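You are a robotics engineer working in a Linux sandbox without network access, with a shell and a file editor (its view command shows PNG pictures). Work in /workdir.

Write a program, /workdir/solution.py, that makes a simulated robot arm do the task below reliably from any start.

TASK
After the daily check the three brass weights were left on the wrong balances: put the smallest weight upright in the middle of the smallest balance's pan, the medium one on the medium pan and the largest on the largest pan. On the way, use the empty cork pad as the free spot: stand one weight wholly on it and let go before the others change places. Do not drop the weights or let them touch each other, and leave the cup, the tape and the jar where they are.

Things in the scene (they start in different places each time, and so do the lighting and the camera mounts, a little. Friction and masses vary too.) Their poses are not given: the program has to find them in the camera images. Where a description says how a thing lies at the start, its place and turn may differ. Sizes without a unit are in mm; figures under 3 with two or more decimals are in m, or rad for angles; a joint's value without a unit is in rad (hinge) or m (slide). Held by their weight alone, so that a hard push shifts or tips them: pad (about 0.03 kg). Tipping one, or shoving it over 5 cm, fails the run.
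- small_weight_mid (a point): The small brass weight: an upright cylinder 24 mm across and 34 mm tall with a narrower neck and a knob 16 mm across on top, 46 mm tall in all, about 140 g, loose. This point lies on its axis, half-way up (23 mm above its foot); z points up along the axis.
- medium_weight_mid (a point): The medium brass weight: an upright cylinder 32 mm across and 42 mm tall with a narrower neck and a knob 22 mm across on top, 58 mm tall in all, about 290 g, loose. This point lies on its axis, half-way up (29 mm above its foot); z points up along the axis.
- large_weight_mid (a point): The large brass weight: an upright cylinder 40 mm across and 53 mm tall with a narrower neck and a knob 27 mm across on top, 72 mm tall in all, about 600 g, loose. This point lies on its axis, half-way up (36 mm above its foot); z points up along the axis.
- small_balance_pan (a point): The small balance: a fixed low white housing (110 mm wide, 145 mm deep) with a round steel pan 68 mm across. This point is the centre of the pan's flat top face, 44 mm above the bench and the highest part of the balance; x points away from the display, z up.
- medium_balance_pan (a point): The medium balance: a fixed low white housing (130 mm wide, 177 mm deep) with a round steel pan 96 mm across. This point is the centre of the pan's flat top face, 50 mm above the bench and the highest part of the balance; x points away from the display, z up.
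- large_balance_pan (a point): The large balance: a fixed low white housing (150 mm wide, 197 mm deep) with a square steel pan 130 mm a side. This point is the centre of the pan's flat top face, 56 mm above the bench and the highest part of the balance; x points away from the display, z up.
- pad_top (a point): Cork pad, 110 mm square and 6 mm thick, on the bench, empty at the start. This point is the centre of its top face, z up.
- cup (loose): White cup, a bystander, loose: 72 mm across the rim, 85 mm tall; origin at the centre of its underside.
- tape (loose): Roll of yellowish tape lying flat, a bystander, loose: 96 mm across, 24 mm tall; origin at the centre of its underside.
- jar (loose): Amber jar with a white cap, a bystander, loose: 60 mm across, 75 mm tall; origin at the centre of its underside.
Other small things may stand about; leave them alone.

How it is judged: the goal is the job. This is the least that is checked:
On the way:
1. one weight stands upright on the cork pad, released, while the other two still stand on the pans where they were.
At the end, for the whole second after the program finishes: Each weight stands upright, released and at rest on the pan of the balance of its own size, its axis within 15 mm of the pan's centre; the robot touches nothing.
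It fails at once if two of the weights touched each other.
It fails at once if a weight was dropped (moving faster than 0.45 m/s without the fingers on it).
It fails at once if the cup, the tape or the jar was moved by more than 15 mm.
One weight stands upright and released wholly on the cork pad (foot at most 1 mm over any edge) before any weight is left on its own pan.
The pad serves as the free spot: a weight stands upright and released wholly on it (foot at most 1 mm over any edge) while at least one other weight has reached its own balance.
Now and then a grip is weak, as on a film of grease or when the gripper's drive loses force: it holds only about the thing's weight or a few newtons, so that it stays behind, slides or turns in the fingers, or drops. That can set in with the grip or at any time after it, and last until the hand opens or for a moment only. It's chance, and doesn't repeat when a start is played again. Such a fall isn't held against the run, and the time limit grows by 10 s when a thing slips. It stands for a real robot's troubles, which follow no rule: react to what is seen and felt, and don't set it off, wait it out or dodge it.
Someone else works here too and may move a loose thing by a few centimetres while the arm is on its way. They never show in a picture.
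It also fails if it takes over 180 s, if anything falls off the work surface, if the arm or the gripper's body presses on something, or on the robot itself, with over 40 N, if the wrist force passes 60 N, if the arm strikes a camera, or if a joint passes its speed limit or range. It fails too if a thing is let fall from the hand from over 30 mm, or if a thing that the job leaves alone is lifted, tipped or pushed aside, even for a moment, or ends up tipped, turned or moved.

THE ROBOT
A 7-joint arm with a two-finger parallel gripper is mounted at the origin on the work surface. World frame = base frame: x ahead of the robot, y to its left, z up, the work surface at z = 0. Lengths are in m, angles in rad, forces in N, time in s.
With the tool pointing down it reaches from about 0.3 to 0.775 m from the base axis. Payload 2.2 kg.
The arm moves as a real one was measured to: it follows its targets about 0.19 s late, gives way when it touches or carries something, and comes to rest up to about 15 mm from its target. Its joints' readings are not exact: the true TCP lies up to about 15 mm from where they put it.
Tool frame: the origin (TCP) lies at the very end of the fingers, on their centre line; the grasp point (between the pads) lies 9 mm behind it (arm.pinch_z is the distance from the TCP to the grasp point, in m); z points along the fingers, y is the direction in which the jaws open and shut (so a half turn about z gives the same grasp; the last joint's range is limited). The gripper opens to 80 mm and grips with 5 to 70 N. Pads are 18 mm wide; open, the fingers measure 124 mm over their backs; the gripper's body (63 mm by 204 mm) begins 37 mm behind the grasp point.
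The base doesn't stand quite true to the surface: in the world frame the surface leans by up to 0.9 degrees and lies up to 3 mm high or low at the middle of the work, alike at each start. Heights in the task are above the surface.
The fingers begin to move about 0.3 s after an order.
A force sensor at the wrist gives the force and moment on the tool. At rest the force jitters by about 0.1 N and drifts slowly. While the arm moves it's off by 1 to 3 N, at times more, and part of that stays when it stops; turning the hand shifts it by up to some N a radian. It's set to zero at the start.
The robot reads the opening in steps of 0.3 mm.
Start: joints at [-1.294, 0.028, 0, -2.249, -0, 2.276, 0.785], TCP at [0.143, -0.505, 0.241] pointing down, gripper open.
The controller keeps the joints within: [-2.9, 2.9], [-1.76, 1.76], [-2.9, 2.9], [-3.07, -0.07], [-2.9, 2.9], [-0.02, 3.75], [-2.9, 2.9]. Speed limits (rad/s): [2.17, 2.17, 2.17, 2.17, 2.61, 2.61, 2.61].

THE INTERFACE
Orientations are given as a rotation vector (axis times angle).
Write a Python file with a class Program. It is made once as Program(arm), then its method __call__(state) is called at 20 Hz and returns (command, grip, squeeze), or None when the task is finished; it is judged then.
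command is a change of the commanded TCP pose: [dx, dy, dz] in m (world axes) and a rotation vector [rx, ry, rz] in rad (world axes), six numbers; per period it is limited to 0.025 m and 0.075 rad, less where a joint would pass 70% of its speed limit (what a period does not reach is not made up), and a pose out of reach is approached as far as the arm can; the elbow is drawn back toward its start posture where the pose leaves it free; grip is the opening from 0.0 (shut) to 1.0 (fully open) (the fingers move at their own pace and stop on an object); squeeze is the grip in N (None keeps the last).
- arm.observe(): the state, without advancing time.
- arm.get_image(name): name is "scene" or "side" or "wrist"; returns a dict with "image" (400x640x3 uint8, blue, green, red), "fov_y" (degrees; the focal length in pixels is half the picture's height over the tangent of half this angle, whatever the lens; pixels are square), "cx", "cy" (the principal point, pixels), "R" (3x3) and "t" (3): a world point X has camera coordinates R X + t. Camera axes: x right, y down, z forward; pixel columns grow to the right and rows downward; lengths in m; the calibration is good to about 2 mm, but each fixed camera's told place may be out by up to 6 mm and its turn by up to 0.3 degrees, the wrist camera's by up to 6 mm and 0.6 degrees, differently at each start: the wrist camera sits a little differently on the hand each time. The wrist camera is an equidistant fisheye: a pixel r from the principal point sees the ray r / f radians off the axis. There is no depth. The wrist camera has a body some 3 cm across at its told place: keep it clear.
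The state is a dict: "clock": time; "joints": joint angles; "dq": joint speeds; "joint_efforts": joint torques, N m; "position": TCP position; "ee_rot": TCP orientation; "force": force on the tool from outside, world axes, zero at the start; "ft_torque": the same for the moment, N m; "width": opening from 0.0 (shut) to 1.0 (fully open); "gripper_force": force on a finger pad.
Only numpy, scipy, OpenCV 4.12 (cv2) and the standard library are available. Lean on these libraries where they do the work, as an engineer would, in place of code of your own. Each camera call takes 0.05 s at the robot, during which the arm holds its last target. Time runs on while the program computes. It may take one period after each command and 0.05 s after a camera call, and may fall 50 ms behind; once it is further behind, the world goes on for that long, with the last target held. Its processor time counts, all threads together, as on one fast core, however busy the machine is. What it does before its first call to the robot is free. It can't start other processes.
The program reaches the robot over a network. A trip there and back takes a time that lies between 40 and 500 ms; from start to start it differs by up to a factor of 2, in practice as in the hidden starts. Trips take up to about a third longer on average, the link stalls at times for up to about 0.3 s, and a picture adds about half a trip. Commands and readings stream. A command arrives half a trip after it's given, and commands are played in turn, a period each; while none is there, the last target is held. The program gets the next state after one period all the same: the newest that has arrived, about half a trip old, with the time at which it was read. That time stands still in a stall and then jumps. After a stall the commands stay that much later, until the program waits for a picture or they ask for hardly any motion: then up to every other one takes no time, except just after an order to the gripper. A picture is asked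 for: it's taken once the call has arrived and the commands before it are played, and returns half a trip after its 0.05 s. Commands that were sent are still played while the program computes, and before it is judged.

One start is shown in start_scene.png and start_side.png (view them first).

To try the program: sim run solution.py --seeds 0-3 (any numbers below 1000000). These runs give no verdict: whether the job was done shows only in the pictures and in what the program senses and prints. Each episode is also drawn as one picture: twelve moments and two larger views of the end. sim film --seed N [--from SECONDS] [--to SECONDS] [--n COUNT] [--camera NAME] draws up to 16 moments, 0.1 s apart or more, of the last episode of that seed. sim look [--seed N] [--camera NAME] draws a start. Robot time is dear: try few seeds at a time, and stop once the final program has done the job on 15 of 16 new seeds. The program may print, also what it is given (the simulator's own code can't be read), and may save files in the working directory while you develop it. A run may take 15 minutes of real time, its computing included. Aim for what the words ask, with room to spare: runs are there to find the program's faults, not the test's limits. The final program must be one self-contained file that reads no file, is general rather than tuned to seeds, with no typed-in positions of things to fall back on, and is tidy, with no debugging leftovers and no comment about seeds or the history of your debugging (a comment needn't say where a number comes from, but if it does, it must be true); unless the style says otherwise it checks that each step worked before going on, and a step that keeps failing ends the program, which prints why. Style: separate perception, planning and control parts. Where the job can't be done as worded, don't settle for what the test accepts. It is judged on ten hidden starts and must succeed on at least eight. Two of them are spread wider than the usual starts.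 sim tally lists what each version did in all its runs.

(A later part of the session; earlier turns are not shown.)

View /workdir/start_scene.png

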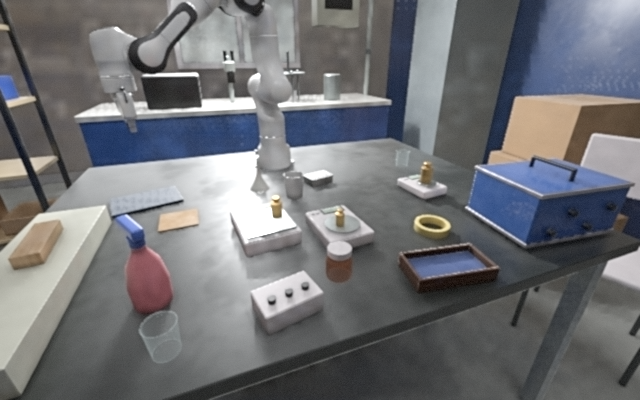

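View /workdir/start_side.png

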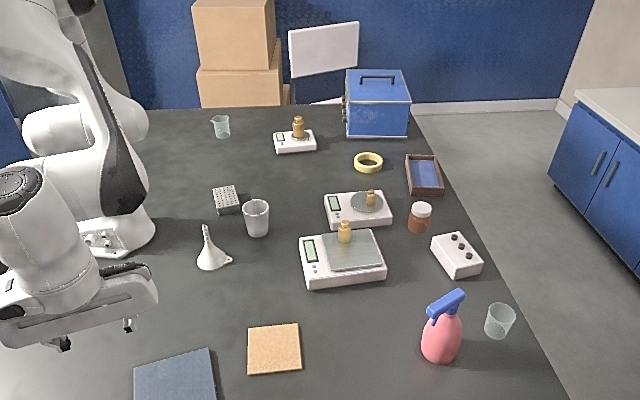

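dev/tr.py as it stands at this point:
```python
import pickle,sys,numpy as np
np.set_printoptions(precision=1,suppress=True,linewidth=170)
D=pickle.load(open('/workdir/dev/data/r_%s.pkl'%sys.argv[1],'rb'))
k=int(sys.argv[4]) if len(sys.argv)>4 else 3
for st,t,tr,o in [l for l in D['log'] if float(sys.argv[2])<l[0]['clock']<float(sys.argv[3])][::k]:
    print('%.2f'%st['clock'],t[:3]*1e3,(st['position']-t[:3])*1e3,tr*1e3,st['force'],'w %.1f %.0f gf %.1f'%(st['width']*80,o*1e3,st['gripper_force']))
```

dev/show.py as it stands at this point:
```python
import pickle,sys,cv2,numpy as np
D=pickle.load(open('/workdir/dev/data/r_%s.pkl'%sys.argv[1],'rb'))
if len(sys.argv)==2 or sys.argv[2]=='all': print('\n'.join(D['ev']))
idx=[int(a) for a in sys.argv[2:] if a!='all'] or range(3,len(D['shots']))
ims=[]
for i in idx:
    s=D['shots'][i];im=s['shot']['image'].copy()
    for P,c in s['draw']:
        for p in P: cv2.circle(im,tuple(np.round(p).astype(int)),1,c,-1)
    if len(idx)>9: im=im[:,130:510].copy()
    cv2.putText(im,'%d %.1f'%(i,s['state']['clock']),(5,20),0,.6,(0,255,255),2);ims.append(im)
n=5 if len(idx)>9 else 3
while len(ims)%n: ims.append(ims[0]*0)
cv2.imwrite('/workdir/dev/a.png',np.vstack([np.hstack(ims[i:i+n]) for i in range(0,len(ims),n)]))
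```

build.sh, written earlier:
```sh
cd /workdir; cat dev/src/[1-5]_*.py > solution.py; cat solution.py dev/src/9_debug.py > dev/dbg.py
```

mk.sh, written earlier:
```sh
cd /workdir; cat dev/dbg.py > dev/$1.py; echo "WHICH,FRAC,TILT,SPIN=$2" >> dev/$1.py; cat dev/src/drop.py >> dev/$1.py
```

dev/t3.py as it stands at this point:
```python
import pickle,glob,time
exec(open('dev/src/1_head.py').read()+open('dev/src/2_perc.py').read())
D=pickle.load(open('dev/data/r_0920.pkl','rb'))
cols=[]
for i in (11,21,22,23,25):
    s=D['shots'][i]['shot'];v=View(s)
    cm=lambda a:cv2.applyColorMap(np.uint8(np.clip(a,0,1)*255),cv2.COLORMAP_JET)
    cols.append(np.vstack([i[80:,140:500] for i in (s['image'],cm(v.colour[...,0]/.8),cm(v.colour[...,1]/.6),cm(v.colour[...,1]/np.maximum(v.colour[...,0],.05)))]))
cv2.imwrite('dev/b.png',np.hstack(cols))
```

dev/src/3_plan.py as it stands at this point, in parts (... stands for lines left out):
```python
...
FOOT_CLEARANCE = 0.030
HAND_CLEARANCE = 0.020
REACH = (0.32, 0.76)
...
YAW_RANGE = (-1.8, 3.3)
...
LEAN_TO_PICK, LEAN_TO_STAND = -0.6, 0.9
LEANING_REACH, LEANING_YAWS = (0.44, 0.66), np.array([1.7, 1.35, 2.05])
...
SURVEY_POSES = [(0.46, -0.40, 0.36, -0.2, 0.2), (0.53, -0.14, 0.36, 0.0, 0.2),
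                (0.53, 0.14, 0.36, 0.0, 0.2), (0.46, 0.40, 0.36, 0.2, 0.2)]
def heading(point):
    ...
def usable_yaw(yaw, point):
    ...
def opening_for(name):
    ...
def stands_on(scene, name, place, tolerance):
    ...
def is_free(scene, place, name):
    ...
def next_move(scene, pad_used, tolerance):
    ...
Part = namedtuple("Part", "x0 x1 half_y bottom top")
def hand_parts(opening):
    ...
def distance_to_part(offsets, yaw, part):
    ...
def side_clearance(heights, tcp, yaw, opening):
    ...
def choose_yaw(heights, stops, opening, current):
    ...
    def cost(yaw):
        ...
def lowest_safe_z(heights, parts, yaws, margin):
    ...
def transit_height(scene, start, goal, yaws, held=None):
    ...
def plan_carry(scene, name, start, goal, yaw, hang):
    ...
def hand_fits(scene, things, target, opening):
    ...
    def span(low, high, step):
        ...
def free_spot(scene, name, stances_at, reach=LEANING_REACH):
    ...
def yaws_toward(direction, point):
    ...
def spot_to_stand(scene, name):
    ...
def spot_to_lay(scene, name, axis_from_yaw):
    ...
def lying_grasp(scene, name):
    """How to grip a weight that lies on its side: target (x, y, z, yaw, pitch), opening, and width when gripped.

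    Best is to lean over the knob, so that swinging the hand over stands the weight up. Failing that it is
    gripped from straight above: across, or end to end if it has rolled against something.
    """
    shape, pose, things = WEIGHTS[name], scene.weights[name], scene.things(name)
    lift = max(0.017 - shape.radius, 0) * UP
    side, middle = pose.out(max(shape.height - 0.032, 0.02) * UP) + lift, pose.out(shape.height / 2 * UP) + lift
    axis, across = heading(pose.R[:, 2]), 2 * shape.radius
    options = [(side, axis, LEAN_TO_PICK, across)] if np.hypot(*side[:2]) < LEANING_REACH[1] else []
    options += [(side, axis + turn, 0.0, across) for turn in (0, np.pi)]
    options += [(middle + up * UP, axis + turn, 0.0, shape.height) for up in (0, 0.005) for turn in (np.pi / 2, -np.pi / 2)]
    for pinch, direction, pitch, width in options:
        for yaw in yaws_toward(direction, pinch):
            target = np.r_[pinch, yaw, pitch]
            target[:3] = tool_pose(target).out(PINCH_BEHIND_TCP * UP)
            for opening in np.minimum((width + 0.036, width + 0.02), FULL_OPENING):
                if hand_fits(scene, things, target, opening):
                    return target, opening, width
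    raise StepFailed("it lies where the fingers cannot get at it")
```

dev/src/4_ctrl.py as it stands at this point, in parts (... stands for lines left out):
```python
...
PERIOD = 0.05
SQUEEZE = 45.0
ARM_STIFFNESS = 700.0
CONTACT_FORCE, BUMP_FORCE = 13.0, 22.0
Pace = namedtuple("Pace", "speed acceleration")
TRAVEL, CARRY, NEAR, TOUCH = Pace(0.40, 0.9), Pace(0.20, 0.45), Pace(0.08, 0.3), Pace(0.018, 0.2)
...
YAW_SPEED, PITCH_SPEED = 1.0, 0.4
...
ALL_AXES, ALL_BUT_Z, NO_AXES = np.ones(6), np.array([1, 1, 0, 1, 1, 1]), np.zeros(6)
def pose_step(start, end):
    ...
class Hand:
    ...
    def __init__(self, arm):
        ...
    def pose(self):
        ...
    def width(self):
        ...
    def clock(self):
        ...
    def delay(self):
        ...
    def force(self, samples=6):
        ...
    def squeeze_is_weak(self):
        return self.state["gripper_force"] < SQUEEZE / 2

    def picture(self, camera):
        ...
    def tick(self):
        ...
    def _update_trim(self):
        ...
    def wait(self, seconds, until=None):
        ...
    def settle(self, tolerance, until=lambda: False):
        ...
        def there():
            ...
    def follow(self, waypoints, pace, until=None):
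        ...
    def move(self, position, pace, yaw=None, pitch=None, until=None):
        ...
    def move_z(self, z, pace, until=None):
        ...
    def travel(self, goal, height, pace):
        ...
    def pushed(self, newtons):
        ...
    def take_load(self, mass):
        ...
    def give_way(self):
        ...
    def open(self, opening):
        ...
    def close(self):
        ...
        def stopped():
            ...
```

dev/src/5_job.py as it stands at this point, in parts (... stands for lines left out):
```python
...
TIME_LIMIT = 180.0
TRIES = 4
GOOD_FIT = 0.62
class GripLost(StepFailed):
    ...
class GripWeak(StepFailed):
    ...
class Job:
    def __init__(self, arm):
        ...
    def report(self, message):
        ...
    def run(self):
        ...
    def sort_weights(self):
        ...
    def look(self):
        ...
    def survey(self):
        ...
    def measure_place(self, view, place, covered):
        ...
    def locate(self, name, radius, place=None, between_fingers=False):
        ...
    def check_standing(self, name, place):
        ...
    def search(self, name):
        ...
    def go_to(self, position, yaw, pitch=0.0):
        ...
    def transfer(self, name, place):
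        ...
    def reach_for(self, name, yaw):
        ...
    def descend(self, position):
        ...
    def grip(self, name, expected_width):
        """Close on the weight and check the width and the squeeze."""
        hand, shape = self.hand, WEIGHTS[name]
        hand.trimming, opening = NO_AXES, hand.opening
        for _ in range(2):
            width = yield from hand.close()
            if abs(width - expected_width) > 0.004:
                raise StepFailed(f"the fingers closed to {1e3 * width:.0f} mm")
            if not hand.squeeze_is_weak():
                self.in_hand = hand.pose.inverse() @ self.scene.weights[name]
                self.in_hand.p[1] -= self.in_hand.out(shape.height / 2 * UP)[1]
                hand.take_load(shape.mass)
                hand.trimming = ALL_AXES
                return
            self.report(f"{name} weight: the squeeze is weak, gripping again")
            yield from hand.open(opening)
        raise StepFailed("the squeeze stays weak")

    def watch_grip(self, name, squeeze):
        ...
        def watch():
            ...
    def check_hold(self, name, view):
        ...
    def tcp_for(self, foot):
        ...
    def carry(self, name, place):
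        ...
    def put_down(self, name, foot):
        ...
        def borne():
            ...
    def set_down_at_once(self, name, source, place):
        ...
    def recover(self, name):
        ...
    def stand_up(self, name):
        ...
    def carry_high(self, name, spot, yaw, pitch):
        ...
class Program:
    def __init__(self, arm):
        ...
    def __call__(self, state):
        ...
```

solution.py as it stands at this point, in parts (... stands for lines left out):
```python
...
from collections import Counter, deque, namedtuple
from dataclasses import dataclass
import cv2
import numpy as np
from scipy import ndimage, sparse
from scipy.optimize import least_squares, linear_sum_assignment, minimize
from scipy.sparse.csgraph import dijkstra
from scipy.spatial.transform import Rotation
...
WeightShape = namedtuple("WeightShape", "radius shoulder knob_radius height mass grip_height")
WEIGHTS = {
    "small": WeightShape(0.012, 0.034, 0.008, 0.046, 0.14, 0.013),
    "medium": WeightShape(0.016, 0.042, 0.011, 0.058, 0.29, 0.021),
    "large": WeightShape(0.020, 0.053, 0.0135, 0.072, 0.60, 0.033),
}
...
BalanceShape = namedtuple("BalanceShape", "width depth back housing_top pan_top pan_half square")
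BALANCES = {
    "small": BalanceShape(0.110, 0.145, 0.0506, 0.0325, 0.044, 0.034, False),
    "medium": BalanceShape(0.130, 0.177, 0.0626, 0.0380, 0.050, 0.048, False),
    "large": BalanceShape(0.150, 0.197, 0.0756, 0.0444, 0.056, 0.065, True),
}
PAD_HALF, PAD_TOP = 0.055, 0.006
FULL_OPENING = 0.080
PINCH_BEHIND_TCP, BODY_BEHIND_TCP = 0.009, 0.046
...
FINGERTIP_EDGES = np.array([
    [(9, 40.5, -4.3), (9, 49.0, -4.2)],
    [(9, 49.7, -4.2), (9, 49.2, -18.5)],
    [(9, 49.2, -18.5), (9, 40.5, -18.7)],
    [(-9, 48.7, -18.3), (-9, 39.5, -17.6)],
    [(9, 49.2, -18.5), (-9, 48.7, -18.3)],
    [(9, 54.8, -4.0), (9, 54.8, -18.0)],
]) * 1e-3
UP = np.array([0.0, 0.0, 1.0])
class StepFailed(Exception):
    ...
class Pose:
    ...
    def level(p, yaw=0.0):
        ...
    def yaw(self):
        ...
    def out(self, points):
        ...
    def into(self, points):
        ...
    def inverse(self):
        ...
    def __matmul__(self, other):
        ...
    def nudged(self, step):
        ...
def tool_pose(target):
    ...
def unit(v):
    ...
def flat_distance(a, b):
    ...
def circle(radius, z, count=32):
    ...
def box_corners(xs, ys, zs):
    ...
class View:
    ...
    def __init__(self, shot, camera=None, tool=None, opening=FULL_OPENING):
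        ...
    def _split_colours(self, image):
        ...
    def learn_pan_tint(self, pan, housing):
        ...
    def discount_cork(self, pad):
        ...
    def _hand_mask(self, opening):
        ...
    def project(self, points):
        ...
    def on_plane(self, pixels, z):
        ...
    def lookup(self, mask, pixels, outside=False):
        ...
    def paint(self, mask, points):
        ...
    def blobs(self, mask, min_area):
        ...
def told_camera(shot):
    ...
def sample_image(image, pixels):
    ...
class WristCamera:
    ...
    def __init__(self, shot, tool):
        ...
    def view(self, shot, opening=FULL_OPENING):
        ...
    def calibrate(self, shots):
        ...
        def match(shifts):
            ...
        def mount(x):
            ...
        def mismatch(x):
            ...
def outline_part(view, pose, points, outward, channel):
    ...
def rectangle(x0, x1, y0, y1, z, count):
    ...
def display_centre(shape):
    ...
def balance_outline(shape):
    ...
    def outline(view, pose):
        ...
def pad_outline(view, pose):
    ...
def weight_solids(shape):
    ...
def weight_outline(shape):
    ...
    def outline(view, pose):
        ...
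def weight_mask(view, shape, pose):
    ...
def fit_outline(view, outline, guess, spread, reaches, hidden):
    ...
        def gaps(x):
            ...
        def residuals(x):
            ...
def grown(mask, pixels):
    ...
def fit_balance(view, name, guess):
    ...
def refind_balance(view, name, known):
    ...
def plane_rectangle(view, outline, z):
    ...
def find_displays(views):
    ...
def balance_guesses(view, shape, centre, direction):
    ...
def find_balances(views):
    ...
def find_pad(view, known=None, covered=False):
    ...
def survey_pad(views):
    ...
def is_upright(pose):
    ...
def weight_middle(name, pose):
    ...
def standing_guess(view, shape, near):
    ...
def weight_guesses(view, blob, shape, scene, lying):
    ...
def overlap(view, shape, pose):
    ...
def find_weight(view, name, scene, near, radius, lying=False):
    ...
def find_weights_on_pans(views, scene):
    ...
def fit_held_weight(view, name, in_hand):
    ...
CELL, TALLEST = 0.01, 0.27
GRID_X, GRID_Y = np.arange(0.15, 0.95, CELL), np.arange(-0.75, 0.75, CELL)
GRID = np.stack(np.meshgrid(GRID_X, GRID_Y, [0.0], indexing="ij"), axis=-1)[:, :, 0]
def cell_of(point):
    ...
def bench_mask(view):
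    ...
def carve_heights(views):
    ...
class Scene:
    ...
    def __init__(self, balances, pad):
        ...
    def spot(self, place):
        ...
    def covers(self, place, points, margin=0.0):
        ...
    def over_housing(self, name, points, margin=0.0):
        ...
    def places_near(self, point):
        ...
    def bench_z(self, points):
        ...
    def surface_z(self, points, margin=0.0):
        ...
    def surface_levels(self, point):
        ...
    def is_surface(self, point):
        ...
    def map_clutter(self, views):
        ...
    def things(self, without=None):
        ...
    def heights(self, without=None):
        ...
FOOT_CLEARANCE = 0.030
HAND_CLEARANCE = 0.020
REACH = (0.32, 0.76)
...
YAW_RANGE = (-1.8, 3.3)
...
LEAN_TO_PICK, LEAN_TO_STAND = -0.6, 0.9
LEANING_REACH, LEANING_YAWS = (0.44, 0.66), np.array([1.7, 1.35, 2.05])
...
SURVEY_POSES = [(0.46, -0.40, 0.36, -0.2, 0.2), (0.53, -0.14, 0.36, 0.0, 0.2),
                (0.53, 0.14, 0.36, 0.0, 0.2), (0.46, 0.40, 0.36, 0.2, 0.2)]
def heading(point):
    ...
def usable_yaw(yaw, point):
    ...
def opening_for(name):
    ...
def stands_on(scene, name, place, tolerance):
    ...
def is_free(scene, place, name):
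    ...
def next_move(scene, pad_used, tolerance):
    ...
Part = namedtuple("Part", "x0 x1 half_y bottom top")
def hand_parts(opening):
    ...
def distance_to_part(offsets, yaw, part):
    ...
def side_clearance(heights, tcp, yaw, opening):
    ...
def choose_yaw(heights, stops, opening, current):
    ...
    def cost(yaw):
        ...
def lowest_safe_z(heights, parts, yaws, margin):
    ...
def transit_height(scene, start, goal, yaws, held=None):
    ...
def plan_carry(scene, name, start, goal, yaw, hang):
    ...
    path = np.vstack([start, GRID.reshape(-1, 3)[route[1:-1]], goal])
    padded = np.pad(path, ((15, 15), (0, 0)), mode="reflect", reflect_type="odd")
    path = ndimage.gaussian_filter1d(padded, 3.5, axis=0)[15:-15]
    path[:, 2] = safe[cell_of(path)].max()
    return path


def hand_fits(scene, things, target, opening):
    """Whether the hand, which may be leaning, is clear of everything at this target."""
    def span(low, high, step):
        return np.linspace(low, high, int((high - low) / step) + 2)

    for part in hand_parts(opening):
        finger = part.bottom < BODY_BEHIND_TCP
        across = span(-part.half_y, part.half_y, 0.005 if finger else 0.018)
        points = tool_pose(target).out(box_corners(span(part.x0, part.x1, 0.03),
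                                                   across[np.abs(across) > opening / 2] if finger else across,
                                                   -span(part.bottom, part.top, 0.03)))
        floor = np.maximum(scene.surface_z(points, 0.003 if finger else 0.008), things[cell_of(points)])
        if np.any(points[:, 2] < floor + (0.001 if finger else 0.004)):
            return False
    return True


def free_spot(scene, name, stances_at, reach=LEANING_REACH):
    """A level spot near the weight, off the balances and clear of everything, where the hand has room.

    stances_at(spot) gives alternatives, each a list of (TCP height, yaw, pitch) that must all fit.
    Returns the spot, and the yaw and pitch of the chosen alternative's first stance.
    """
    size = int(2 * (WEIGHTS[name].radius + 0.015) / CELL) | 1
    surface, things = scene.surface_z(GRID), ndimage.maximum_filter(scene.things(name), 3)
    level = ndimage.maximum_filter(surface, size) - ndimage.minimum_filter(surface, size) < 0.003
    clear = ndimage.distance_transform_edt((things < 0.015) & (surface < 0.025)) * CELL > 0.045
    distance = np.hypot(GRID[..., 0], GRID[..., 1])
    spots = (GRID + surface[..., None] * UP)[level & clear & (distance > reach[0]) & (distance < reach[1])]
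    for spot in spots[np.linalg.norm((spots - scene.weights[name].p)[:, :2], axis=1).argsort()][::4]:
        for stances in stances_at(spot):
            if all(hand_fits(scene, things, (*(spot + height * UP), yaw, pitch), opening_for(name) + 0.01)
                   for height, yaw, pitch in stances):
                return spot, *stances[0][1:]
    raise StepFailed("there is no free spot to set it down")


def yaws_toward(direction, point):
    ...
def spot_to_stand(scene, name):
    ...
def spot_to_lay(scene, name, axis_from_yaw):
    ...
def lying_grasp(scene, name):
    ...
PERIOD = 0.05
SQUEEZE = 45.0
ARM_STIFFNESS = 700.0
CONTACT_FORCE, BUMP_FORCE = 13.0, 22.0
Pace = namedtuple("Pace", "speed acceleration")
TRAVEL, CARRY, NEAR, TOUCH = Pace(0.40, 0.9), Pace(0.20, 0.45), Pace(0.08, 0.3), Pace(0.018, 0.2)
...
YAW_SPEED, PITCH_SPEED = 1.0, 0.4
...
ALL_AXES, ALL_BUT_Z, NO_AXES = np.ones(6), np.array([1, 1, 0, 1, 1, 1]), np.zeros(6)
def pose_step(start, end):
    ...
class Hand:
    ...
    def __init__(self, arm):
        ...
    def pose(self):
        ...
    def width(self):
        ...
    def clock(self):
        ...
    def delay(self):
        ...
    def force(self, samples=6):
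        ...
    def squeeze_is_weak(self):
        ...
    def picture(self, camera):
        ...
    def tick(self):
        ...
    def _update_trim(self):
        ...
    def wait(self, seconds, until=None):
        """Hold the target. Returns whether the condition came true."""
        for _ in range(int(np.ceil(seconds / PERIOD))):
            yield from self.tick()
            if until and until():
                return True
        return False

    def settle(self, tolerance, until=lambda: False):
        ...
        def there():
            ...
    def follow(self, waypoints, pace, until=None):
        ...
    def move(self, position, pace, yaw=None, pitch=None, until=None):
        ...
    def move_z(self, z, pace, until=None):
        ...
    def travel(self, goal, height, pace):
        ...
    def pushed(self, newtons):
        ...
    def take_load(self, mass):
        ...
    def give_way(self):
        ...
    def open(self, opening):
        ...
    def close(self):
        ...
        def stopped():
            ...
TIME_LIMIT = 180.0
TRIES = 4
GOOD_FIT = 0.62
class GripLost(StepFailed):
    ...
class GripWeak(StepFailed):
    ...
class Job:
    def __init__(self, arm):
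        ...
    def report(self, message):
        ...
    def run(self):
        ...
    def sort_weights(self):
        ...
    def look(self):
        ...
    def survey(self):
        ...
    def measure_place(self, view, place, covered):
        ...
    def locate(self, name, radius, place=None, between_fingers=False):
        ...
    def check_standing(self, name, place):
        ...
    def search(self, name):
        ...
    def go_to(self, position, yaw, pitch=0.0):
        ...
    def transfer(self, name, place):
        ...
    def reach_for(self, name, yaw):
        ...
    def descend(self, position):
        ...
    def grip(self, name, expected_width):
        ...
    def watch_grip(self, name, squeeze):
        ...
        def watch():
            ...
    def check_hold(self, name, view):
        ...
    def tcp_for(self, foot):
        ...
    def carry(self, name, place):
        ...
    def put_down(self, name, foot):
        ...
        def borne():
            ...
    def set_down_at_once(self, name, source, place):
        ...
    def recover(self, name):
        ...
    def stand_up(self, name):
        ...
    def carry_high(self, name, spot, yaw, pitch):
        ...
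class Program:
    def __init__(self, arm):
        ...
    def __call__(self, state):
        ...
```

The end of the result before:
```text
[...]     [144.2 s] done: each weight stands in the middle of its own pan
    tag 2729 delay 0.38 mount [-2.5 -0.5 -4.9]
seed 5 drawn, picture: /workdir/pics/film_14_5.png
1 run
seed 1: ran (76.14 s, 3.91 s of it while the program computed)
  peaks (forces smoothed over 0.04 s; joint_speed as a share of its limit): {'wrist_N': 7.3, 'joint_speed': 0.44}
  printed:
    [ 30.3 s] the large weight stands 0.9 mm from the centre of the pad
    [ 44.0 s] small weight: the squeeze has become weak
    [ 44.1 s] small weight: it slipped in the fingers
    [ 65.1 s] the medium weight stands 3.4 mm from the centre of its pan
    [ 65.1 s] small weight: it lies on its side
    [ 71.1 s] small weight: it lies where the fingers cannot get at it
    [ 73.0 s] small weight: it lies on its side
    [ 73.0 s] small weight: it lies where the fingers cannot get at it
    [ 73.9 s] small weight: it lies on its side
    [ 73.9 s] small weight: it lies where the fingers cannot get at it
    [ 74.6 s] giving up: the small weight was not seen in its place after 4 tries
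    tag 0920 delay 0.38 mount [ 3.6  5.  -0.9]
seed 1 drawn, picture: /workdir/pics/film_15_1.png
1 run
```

```bash
cd /workdir; python3 dev/tr.py 2729 115 118.5 2;  python3 dev/show.py 2729 | grep -v transit | awk '$1>42'; python3 dev/show.py 0920 all 17 24 25 26 27 28| tail -22; sim film --seed 1 --from 40.5 --to 42 --n 16 --camera wrist
```

View /workdir/dev/a.png

```text
115.01 [537.5 215.3  44.2] [-0.6 -0.7  1.6] [  5.7   3.   -2.5  -2.1 -16.   -7.4] [-0.1 -0.5 -0.4] w 75.9 76 gf 0.0
115.11 [537.5 215.3  44.2] [-0.  -0.5 -0.5] [  5.7   3.1  -2.4  -1.6 -16.3  -7.4] [-0.  -0.3  0. ] w 75.9 76 gf 0.0
115.47 [537.  216.2  44.1] [ 2.2 -0.8  0.1] [  5.5   3.1  -2.4  -1.1 -16.4  -7.4] [-0.  -0.6  0. ] w 75.9 76 gf 0.0
115.57 [536.6 217.2  44.1] [ 2.7 -1.8  0.1] [  5.2   3.1  -2.4  -0.8 -16.4  -7.3] [ 0.1 -0.3 -0.1] w 75.9 76 gf 0.0
115.66 [536.6 217.2  44.1] [ 2.7 -1.6  0.1] [  5.    3.1  -2.4  -0.5 -16.4  -7.3] [ 0.  -0.4  0.1] w 75.9 76 gf 0.0
115.77 [536.6 217.2  44.1] [ 2.3 -0.7  0.1] [  4.7   3.1  -2.4  -0.2 -16.4  -7.2] [-0.1 -0.6 -0.2] w 75.9 76 gf 0.0
115.87 [536.6 217.2  44.1] [ 1.8  0.3 -0. ] [  4.6   3.1  -2.4   0.1 -16.5  -7.2] [-0.  -0.  -0.1] w 75.9 0 gf 0.0
116.17 [536.6 217.2  44.1] [ 1.6  0.7 -0.1] [  4.6   3.1  -2.4   0.1 -16.5  -7.2] [-0.3 -0.3  0.1] w 75.9 0 gf 0.0
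116.28 [536.6 217.2  44.1] [ 1.7  0.6 -0.1] [  4.6   3.1  -2.4   0.1 -16.5  -7.2] [-0.1 -0.1  0.3] w 75.9 0 gf 0.0
116.38 [536.6 217.2  44.1] [ 1.7  0.6 -0.1] [  4.6   3.1  -2.4   0.1 -16.5  -7.2] [-0.1 -0.4 -0. ] w 75.9 0 gf 0.0
116.47 [536.6 217.2  44.1] [ 1.7  0.6 -0.1] [  4.6   3.1  -2.4   0.1 -16.5  -7.2] [-0.2 -0.2  0.2] w 74.9 0 gf 0.0
116.58 [536.6 217.2  44.1] [ 1.7  0.7 -0.2] [  4.6   3.1  -2.4   0.1 -16.5  -7.2] [-0.2 -0.3 -0.1] w 66.1 0 gf 0.0
116.67 [536.6 217.2  44.1] [ 1.7  0.7 -0.2] [  4.6   3.1  -2.4   0.1 -16.5  -7.2] [-0.  -0.3  0.2] w 57.1 0 gf 0.0
116.77 [536.6 217.2  44.1] [ 1.7  0.6 -0.2] [  4.6   3.1  -2.4   0.1 -16.5  -7.2] [-0.  -0.2  0.1] w 48.0 0 gf 0.0
116.88 [536.6 217.2  44.1] [ 1.8  0.3 -0.3] [  4.6   3.1  -2.4   0.1 -16.5  -7.2] [-1.7 -0.4  1.3] w 39.0 0 gf 45.0
116.98 [536.6 217.2  44.1] [ 1.8  0.4 -0.3] [  4.6   3.1  -2.4   0.1 -16.5  -7.2] [-1.6 -1.1  2.7] w 39.0 0 gf 45.0
117.07 [536.6 217.2  44.6] [ 1.8  0.4 -0.9] [  4.4   3.    8.4   0.3 -16.6  -7.2] [-0.6 -0.4  1.8] w 39.0 0 gf 37.4
117.17 [536.6 217.2  47.6] [ 1.8  0.4 -3.9] [  4.1   3.    8.5   0.5 -16.6  -7.2] [-0.9 -0.6  1.1] w 39.0 0 gf 24.5
117.28 [536.6 217.2  53.7] [ 2.1  0.5 -9.7] [  3.8   2.9   8.5   0.8 -16.6  -7.2] [-0.7 -0.6 -2.3] w 39.0 0 gf 24.4
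117.38 [536.6 217.2  61.3] [  2.3   0.5 -16.8] [  3.5   2.8   8.5   1.1 -16.5  -7.2] [-1.  -0.7 -2.4] w 39.0 0 gf 24.4
117.48 [536.6 217.2  68.9] [  3.1   0.7 -22.9] [  3.    2.7   8.5   1.4 -16.   -7.2] [-1.3 -1.3 -2.9] w 39.0 0 gf 24.4
117.58 [536.6 217.2  76.6] [  4.9   1.3 -26.6] [  2.3   2.5   8.5   1.3 -14.7  -7.2] [-0.9 -1.4 -3. ] w 39.0 0 gf 24.4
117.68 [536.6 217.2  84.2] [  6.6   2.1 -28.1] [  1.3   2.2   8.5   0.9 -12.5  -7.3] [-1.3 -1.  -2.7] w 38.7 0 gf 24.4
117.78 [536.6 217.2  91.9] [  7.5   2.5 -28.5] [  0.1   1.8   8.5   0.2 -10.   -7.4] [-0.9 -1.  -1.6] w 37.7 0 gf 24.3
117.88 [536.6 217.2  91.9] [  9.3   3.7 -16.8] [-1.2  1.3  8.5 -1.  -6.9 -7.4] [-0.3 -0.6 -1.6] w 25.6 0 gf 24.4
117.97 [536.6 217.2  91.9] [ 9.   3.8 -8.3] [-2.6  0.7  8.5 -2.2 -4.  -7.5] [-0.2 -0.8 -0. ] w 19.4 0 gf 0.3
118.08 [536.6 217.2  91.9] [9.2 4.3 1.1] [-3.9  0.   8.4 -3.8 -1.  -7.5] [-0.1 -1.   0.5] w 2.8 0 gf 0.0
118.18 [536.6 217.2  91.9] [8.  4.2 5.3] [-5.2 -0.7  7.7 -5.4  2.  -7.5] [ 0.1 -0.4  0.6] w 0.5 0 gf 0.0
118.28 [536.6 217.2  91.9] [6.2 3.6 5.8] [-6.3 -1.3  6.8 -7.   4.6 -7.6] [-0.4 -0.5  0.1] w 0.5 0 gf 0.0
118.38 [536.6 217.2  91.9] [4.3 2.7 4.5] [-7.  -1.7  6.  -8.4  6.8 -7.6] [-0.1  0.2 -0.1] w 0.5 0 gf 0.0
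118.48 [536.6 217.2  91.9] [2.5 1.7 2.9] [-7.5 -2.   5.5 -9.4  8.3 -7.6] [-0.2 -0.2 -0. ] w 0.5 0 gf 0.0
 42.50 *** small weight: the squeeze has become weak
 42.50 carry z 0.079 3
 42.53 *** small weight: it slipped in the fingers
 46.63 #17 weight small [499.8  72.9  17.3] 0.96 False tool [-19.6  17.9 196.1]
 46.63 yaw 1.74 [np.float64(0.061), np.float64(0.058)]
 50.73    bal large [ 475.  -448.9    1.9] 0.87
 50.73 #18 weight medium [ 457.3 -444.8   57.3] 0.85 True tool [10.2 -3.3 91. ]
 53.73 #19 weight medium [ 459.4 -443.2   56.8] 0.98 True tool [ 0.2  3.1 21.6]
 54.73 carry z 0.109 21
 56.32 #20 held [ 1.2 -0.  21.3] [ 0.6 -0.3 23.2] [  0.    0.1 -57. ]
 59.13    bal medium [ 662.6 -249.5    2.7] 0.84
 59.13 #21 held [ 1.2 -0.  21.3] [ 0.3 -0.2 23.6] [ -0.1  -0.1 -57. ]
 64.22    bal medium [ 662.3 -251.6    3.5] 0.83
 64.22 #22 weight medium [ 664.6 -252.9   52.9] 0.85 True tool [-0.3 -2.  94.7]
 64.22 *** the medium weight stands 2.8 mm from the centre of its pan
 64.22 *** small weight: it lies on its side
 68.44 #23 weight small [496.1  76.8  16.9] 0.94 False tool [-18.7  -3.3  84.7]
 94.15 #24 weight small [505.   81.6   5.3] 0.91 True tool [ -4.9  12.2 205.2]
 94.15 yaw 0.85 [np.float64(0.067), np.float64(0.1)]
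 96.88 #25 weight small [502.5  87.4   5. ] 0.88 True tool [ 3.2 -4.  71.5]
 98.83 #26 weight small [501.8  87.8   4.6] 0.95 True tool [-1.1 -0.6 14.3]
 99.85 carry z 0.093 37
101.58 #27 held [-1.4  0.  14.3] [-2.2  0.3 15.9] [  0.2  -0.1 -57. ]
104.99    bal small [381.1 438.8   4.9] 0.83
104.99 #28 held [-1.4  0.  14.3] [-2.2  0.9 16.4] [ -0.1   0.3 -57. ]
109.63    bal small [382.  437.9   4.2] 0.9
109.63 #29 weight small [383.  439.6  48.1] 0.92 True tool [-4.2  0.8 84.4]
109.63 *** the small weight stands 2.1 mm from the centre of its pan
109.63 yaw -0.82 [np.float64(0.081), np.float64(0.057)]
113.56    pad [536.6 215.8   5.3] 1.0
113.56 #30 weight large [537.5 215.3  11.2] 0.92 True tool [ 2.  -2.1 97.7]
115.32 #31 weight large [536.6 217.2  11.1] 0.97 True tool [-2.8 -0.1 32.7]
116.01 #32 weight large [536.6 217.1  11.1] 0.98 True tool [-0.5  1.7 33. ]
117.03 carry z 0.121 68
117.83 *** large weight: it slipped in the fingers
118.33 *** large weight: it fell out of the fingers
121.09    pad [538.9 211.2   6.4] 1.0
121.09 #33 weight large [547.4 216.4  12.4] 0.89 True tool [  6.6   0.5 202.7]
121.09 yaw -0.82 [np.float64(0.073), np.float64(0.057)]
122.78    pad [536.9 215.1   5.1] 1.0
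122.78 #34 weight large [545.2 220.4  11.1] 0.9 True tool [-4.5 -3.6 97.9]
125.37 #35 weight large [544.1 222.4  11.1] 0.96 True tool [-2.4 -1.  34.4]
126.31 carry z 0.121 68
128.14 #36 held [-2.6 -0.  33.3] [-3.1 -0.2 34.5] [ -0.3   0.3 -57. ]
133.34    bal large [ 475.5 -449.     1.8] 0.97
133.34 #37 held [-2.6 -0.  33.3] [-3.6 -0.5 35.5] [ -0.5   0.5 -57. ]
139.29    bal large [ 474.4 -450.6    1.4] 0.91
139.29 #38 weight large [ 476.3 -452.1   57.1] 0.94 True tool [ -1.1   2.9 108.8]
139.29 *** the large weight stands 2.3 mm from the centre of its pan
141.12    bal medium [ 662.  -252.     2.8] 1.0
141.12 #39 weight medium [ 663.9 -250.3   52.4] 0.93 True tool [ 9.6 -4.1 96.7]
141.12 *** the medium weight stands 2.1 mm from the centre of its pan
144.22    bal small [382.5 437.8   5.2] 0.69
144.22 #40 weight small [383.8 442.   48.9] 0.91 True tool [-4.4 -9.1 83.5]
144.22 *** the small weight stands 4.5 mm from the centre of its pan
144.22 *** done: each weight stands in the middle of its own pan
 56.90 #21 held [-2.  -0.1 21.5] [-2.9 -0.5 23. ] [  0.1   0.2 -57. ]
 60.14    bal medium [671.6 156.4   5.2] 0.96
 60.14 #22 held [-2.  -0.1 21.5] [-3.2 -0.4 23.6] [  0.1   0.4 -57. ]
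 64.44 transit 0.138
 65.11    bal medium [672.3 154.3   5.1] 0.95
 65.11 #23 weight medium [675.5 154.1  54.4] 0.91 True tool [ 2.   2.6 93.3]
 65.11 *** the medium weight stands 3.4 mm from the centre of its pan
 65.11 *** small weight: it lies on its side
 65.11 transit 0.137
 71.12 #24 weight small [582.7 -67.5  14.2] 0.88 False tool [ -3.3 -18.8  90. ]
 71.12 *** small weight: it lies where the fingers cannot get at it
 71.34 transit 0.052
 73.05 #25 weight small [582.4 -71.8  14.3] 0.88 False tool [  2.8  -3.  190.5]
 73.05 *** small weight: it lies on its side
 73.05 *** small weight: it lies where the fingers cannot get at it
 73.38 transit 0.052
 73.92 #26 weight small [582.7 -71.5  14.3] 0.89 False tool [  0.7   0.9 192.4]
 73.92 *** small weight: it lies on its side
 73.92 *** small weight: it lies where the fingers cannot get at it
 74.22 transit 0.052
 74.58 #27 weight small [582.1 -71.8  14.3] 0.87 False tool [  1.2   0.6 193.8]
 74.58 *** giving up: the small weight was not seen in its place after 4 tries
picture: /workdir/pics/part_2_1.png
Traceback (most recent call last):
  File "/workdir/dev/show.py", line 7, in <module>
    s=D['shots'][i];im=s['shot']['image'].copy()
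      ~~~~~~~~~~^^^
IndexError: list index out of range
```

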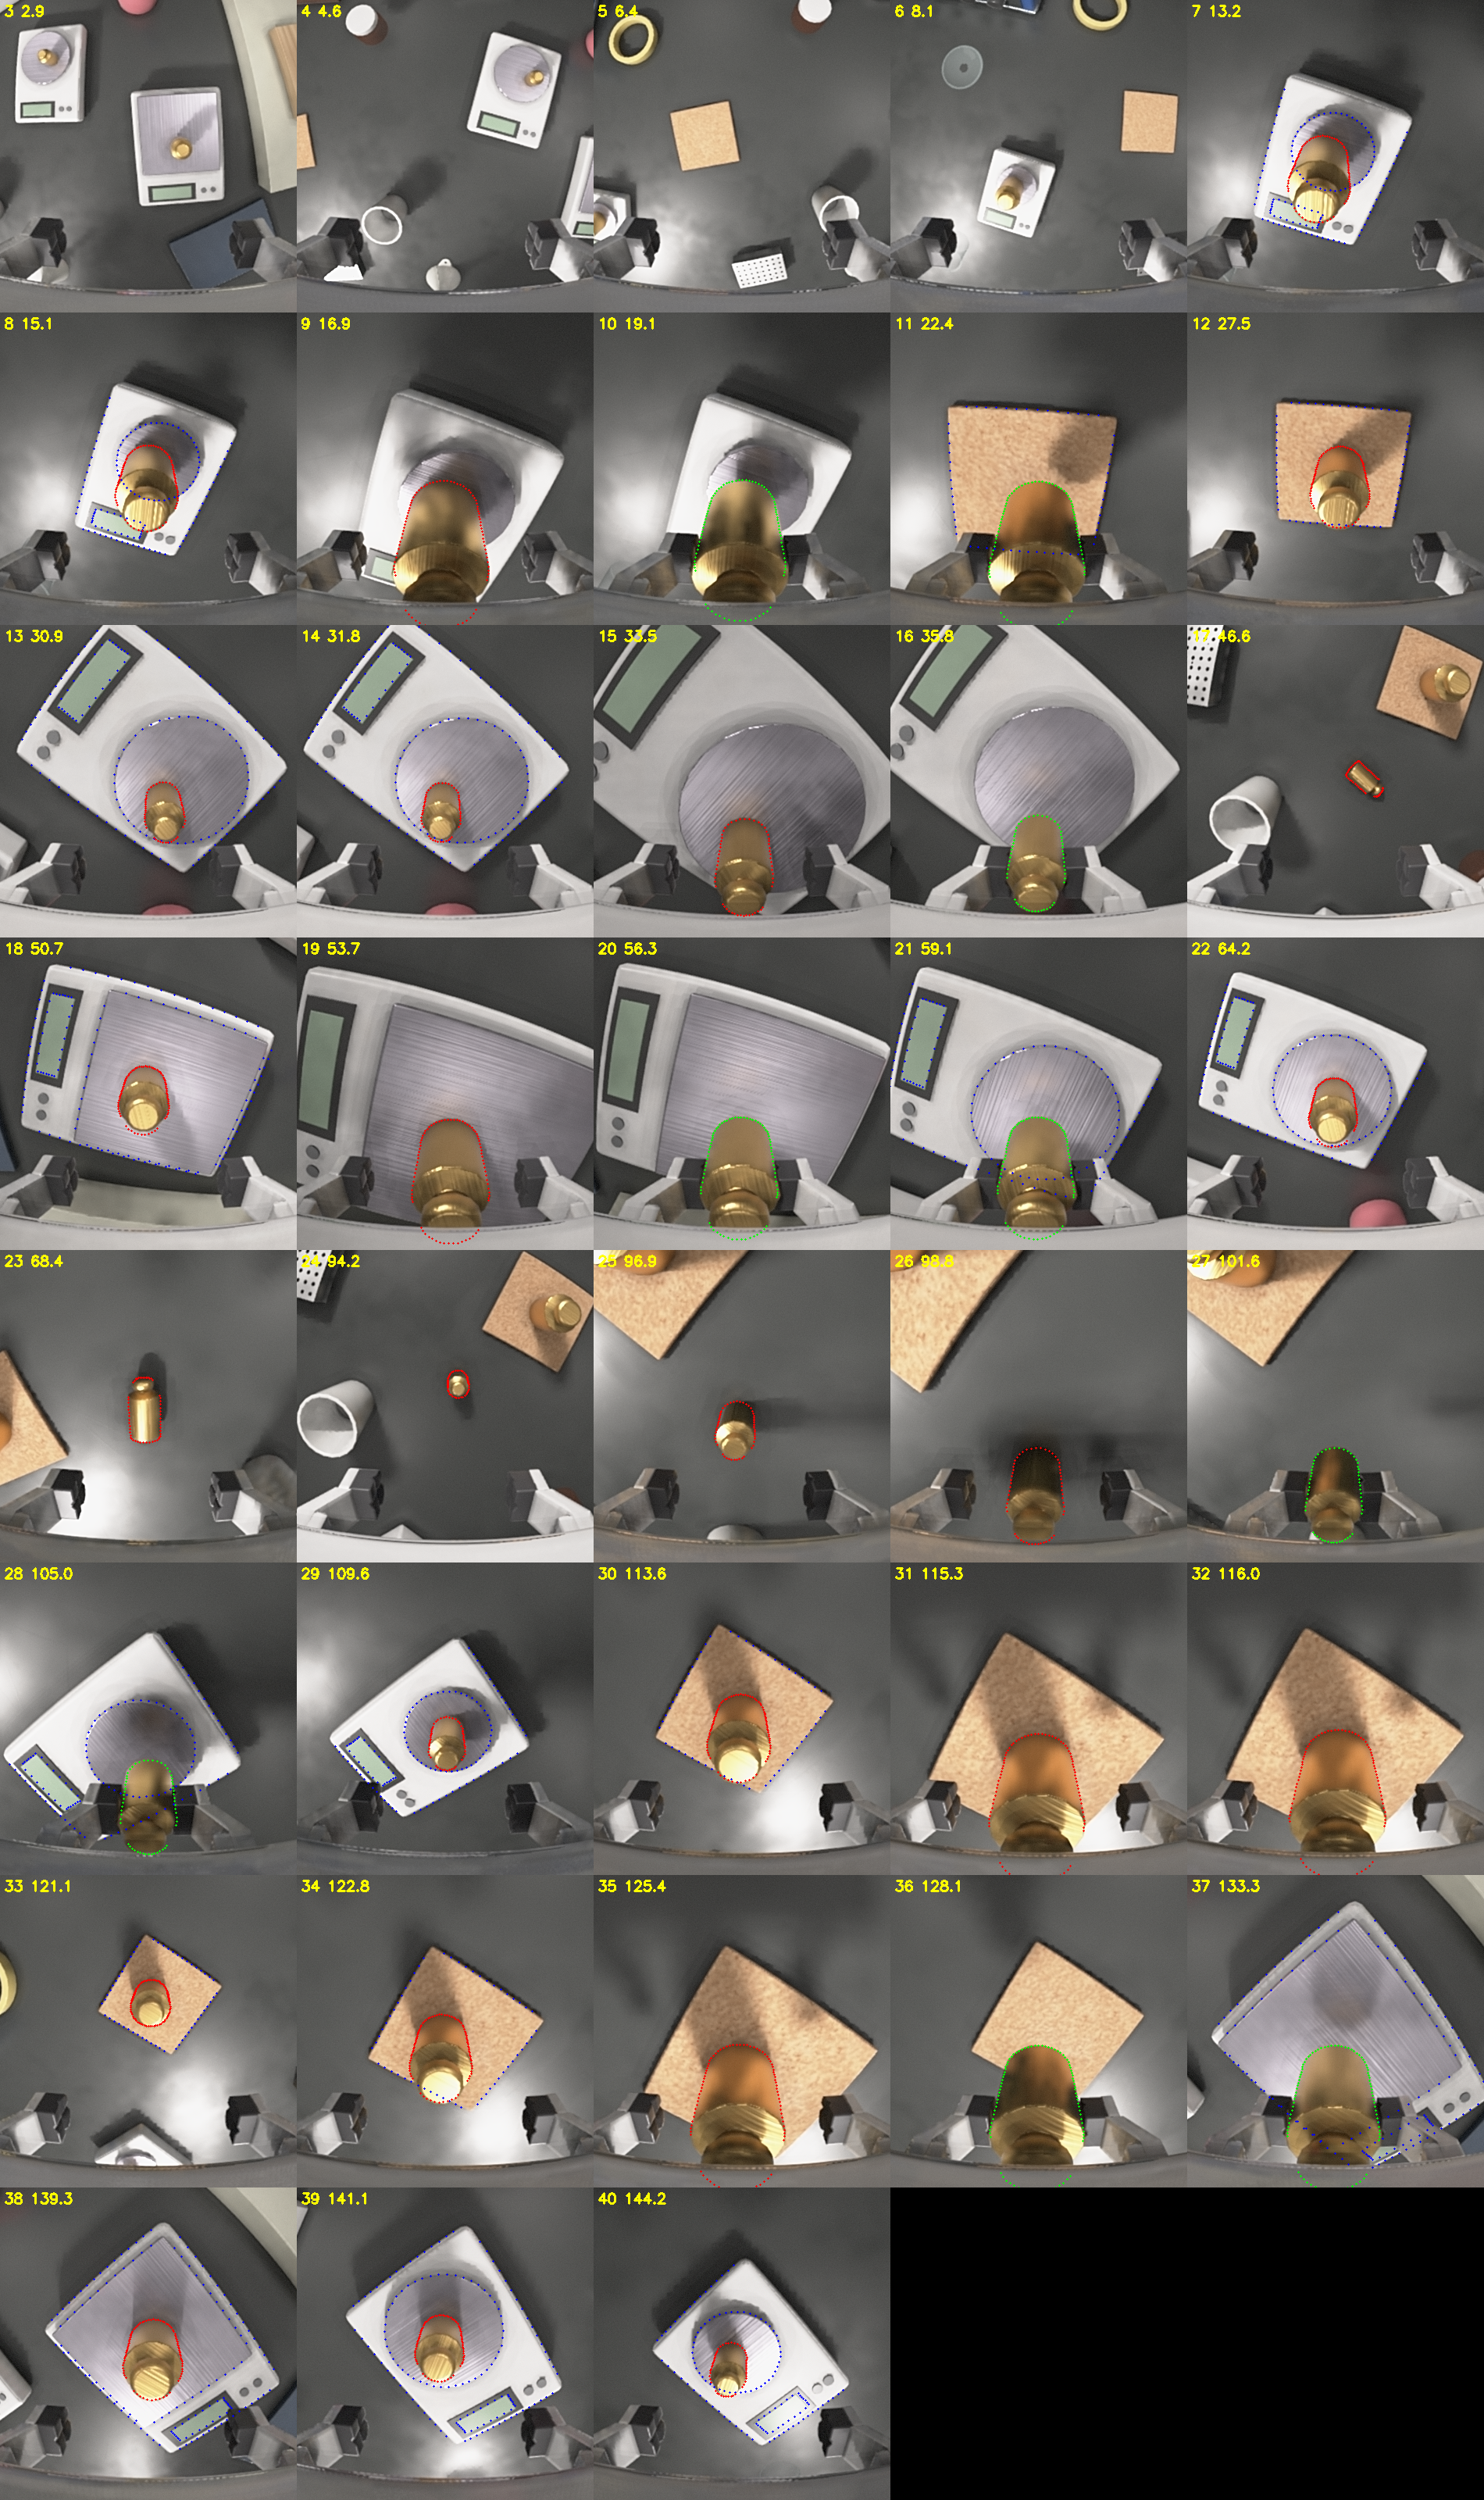

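```bash
cd /workdir; cat > dev/t6.py <<'E'
import pickle,glob,time,sys
exec(open('solution.py').read())
np.set_printoptions(precision=1,suppress=True,linewidth=170)
D=pickle.load(open('dev/data/r_0920.pkl','rb'));S=D['shots'];st=S[2]['state']
cam=WristCamera(S[2]['shot'],Pose(st['position'],Rotation.from_rotvec(st['ee_rot']).as_matrix()));W=[s['shot'] for s in S[2:7]]
m=cam.calibrate(W);V=[cam.view(w) for w in W]
sc=Scene(find_balances(V),survey_pad(V));sc.map_clutter([View(S[0]['shot']),View(S[1]['shot'])]+V)
A=pickle.loads(S[25]['args']);sc.balances={n:Pose(*p) for n,p in A['bal'].items()}
v=cam.view(S[25]['shot']);p,q=find_weight(v,'small',sc,A['near'],.1,True);sc.weights={'small':p};print(p.p,p.R[:,2])
i,j=cell_of(p.p);print((sc.things('small')[i-6:i+7,j-8:j+9]*1e3).astype(int));print((sc.surface_z(GRID)[i-6:i+7,j-8:j+9]*1e3).astype(int))
src=open('solution.py').read();a=src.index('def hand_fits');b=src.index('def free_spot')
exec(src[a:b].replace("            return False","            k=(floor-points[:,2]).argmax();print(np.round(target,3).tolist(),opening,part.bottom,points[k]*1e3,floor[k]);return False"))
print(lying_grasp(sc,'small'))
E
python3 dev/t6.py; python3 dev/show.py 0920 17 24 25
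```

View /workdir/dev/a.png

```text
[ 0.6 -0.1  0. ] [0. 1. 0.]
[[0 0 0 0 0 0 0 0 0 0 0 0 0 0 0 0 0]
 [0 0 0 0 0 0 0 0 0 0 0 0 0 0 0 0 0]
 [0 0 0 0 0 0 0 0 0 0 0 0 0 0 0 0 0]
 [0 0 0 0 0 0 0 0 0 0 0 0 0 0 0 0 0]
 [0 0 0 0 0 0 0 0 0 0 0 0 0 0 0 0 0]
 [0 0 0 0 0 0 0 0 0 0 0 0 0 0 0 0 0]
 [0 0 0 0 0 0 0 0 0 0 0 0 0 0 0 0 0]
 [0 0 0 0 0 0 0 0 0 0 0 0 0 0 0 0 0]
 [0 0 0 0 0 0 0 0 0 0 0 0 0 0 0 0 0]
 [0 0 0 0 0 0 0 0 0 0 0 0 0 0 0 0 0]
 [0 0 0 0 0 0 0 0 0 0 0 0 0 0 0 0 0]
 [0 0 0 0 0 0 0 0 0 0 0 0 0 0 0 0 0]
 [0 0 0 0 0 0 0 0 0 0 0 0 0 0 0 0 0]]
[[ 2  2 46 58 58 58 58 58 58 58 58 58 58 58 58 58 46]
 [ 2  2 46 58 58 58 58 58 58 58 58 58 58 58 58 58 46]
 [ 2  2 46 58 58 58 58 58 58 58 58 58 58 58 58 58 46]
 [ 2  2 46 46 46 46 46 46 46 46 46 46 46 46 46 46 46]
 [ 2  2  2  2  2  2  2  2  2  2  2  2  2  2  2  2  2]
 [ 2  2  2  2  2  2  2  2  2  2  2  2  2  2  2  2  2]
 [ 2  2  2  2  2  2  2  2  2  2  2  2  2  2  2  2  2]
 [ 2  2  2  2  2  2  2  2  2  2  2  2  2  2  2  2  3]
 [ 2  2  2  2  2  2  2  2  2  2  2  2  2  2  2  3  3]
 [ 2  2  2  2  2  2  2  2  2  2  2  2  2  2  3  3  3]
 [ 2  2  2  2  2  2  2  2  2  2  2  2  2  3  3  3  3]
 [ 2  2  2  2  2  2  2  2  2  2  2  2  3  3  3  3  3]
 [ 2  2  2  2  2  2  2  2  2  2  2  3  3  3  3  3  4]]
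[0.583, -0.057, 0.012, 1.566, -0.6] 0.06 0.0 [538.  -48.9   6.8] 0.058180843137259436
[0.583, -0.057, 0.012, 1.566, -0.6] 0.044 0.0 [545.9 -63.8  17. ] 0.058180843137259436
[0.583, -0.051, 0.01, 1.566, 0.0] 0.06 0.0 [537.9 -60.2  10.3] 0.058180843137259436
[0.583, -0.051, 0.01, 1.566, 0.0] 0.044 0.0 [545.9 -60.2  10.3] 0.046581091920954984
[0.583, -0.051, 0.01, -1.576, 0.0] 0.06 0.0 [542.7 -42.2  10.3] 0.058180843137259436
[0.583, -0.051, 0.01, -1.576, 0.0] 0.044 0.0 [555.9 -42.3  10.3] 0.046581091920954984
[0.583, -0.048, 0.01, 3.137, 0.0] 0.08 0.046 [ 550.6 -116.3   56.3] 0.058180843137259436
[0.583, -0.048, 0.01, 3.137, 0.0] 0.066 0.046 [ 550.6 -116.3   56.3] 0.058180843137259436
[0.583, -0.048, 0.01, -0.005, 0.0] 0.08 0.046 [550.9 -65.3  56.3] 0.058180843137259436
[0.583, -0.048, 0.01, -0.005, 0.0] 0.066 0.046 [550.9 -65.3  56.3] 0.058180843137259436
[0.583, -0.048, 0.015, 3.137, 0.0] 0.08 0.046 [ 550.6 -116.3   61.3] 0.058180843137259436
[0.583, -0.048, 0.015, 3.137, 0.0] 0.066 0.046 [ 550.6 -116.3   61.3] 0.058180843137259436
[0.583, -0.048, 0.015, -0.005, 0.0] 0.08 0.046 [550.9 -65.3  61.3] 0.058180843137259436
[0.583, -0.048, 0.015, -0.005, 0.0] 0.066 0.046 [550.9 -65.3  61.3] 0.058180843137259436
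Traceback (most recent call last):
  File "/workdir/dev/t6.py", line 13, in <module>
    print(lying_grasp(sc,'small'))
          ~~~~~~~~~~~^^^^^^^^^^^^
  File "<string>", line 960, in lying_grasp
StepFailed: it lies where the fingers cannot get at it
```

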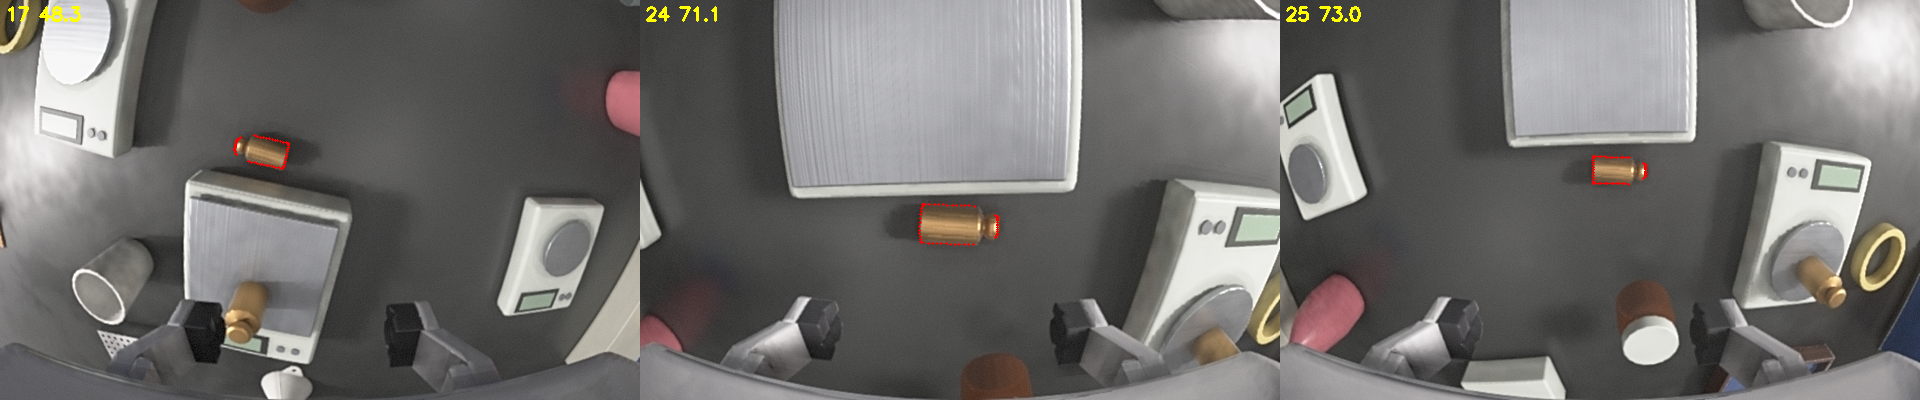

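```bash
cd /workdir; python3 - <<'E'
s=open('dev/src/3_plan.py').read()
s=s.replace('''    options += [(middle + up * UP, axis + turn, 0.0, shape.height) for up in (0, 0.005) for turn in (np.pi / 2, -np.pi / 2)]
''','''    options += [(middle, axis + turn, pitch, shape.height)
                for pitch in (0.0, 0.35, 0.55) for turn in (np.pi / 2, -np.pi / 2)]
''').replace("gripped from straight above: across, or end to end if it has rolled against something.","gripped across from straight above, or, if it has rolled against something, end to end.")
open('dev/src/3_plan.py','w').write(s)
s=open('dev/src/4_ctrl.py').read()
s=s.replace("< SQUEEZE / 2","< 0.85 * SQUEEZE")
open('dev/src/4_ctrl.py','w').write(s)
s=open('dev/src/5_job.py').read()
s=s.replace("if not hand.squeeze_is_weak():","if (yield from hand.wait(0.3, lambda: not hand.squeeze_is_weak())):")
open('dev/src/5_job.py','w').write(s)
E
cat > dev/src/weak.py <<'E'

# ---------------- development harness: lower the squeeze at chosen moments ----------------
_Q = Program
_w = dict(on=False, n=0, t=None, held=False)
class Program(_Q):
    def __call__(self, state):
        c = _Q.__call__(self, state); j = self.job
        if c is None: return c
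        held = j.in_hand is not None
        if held and not _w['held']: _w['n'] += 1; _w['t'] = state['clock']
        _w['held'] = held
        after = {1: 0.3, 3: 4.2, 5: 3.2}.get(_w['n'])
        if held and after is not None and state['clock'] > _w['t'] + after: return c[0], c[1], 5.0
        return c
E
sh dev/build.sh; sh dev/mk.sh dropA 2,0.5,0,0; cat dev/dbg.py dev/src/weak.py > dev/weak.py; sim run dev/dropA.py --seeds 1; sim run dev/weak.py --seeds 7
```

```text
seed 1: ran (163.1 s, 5.38 s of it while the program computed)
  peaks (forces smoothed over 0.04 s; joint_speed as a share of its limit): {'wrist_N': 7.33, 'joint_speed': 0.54}
  printed:
    [ 31.1 s] the large weight stands 1.2 mm from the centre of the pad
    [ 45.0 s] small weight: the squeeze has become weak
    [ 45.1 s] small weight: it slipped in the fingers
    [ 66.4 s] the medium weight stands 3.4 mm from the centre of its pan
    [ 66.4 s] small weight: it lies on its side
    [ 88.0 s] small weight: it lies on its side
    [132.5 s] the small weight stands 2.9 mm from the centre of its pan
    [156.0 s] the large weight stands 2.3 mm from the centre of its pan
    [158.0 s] the medium weight stands 3.4 mm from the centre of its pan
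    [161.5 s] the small weight stands 3.1 mm from the centre of its pan
    [161.5 s] done: each weight stands in the middle of its own pan
    tag 0920 delay 0.40 mount [ 3.6  5.  -0.9]
seed 1 drawn, picture: /workdir/pics/film_16_1.png
1 run
seed 7: ran (131.41 s, 6.19 s of it while the program computed)
  peaks (forces smoothed over 0.04 s; joint_speed as a share of its limit): {'wrist_N': 6.87, 'joint_speed': 0.56}
  printed:
    [ 20.3 s] large weight: the squeeze has become weak
    [ 20.7 s] large weight: it slipped in the fingers
    [ 41.9 s] the large weight stands 2.6 mm from the centre of the pad
    [ 56.7 s] small weight: the squeeze has become weak
    [ 62.2 s] the small weight stands 4.8 mm from the centre of its pan
    [ 84.3 s] the medium weight stands 1.7 mm from the centre of its pan
    [ 96.6 s] large weight: the squeeze has become weak
    [103.1 s] large weight: it has to be gripped anew
    [125.4 s] the large weight stands 0.2 mm from the centre of its pan
    [127.9 s] the medium weight stands 2.7 mm from the centre of its pan
    [129.9 s] the small weight stands 5.4 mm from the centre of its pan
    [129.9 s] done: each weight stands in the middle of its own pan
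    tag 9044 delay 0.44 mount [ 1.   2.6 -0.4]
seed 7 drawn, picture: /workdir/pics/film_17_7.png
1 run
```

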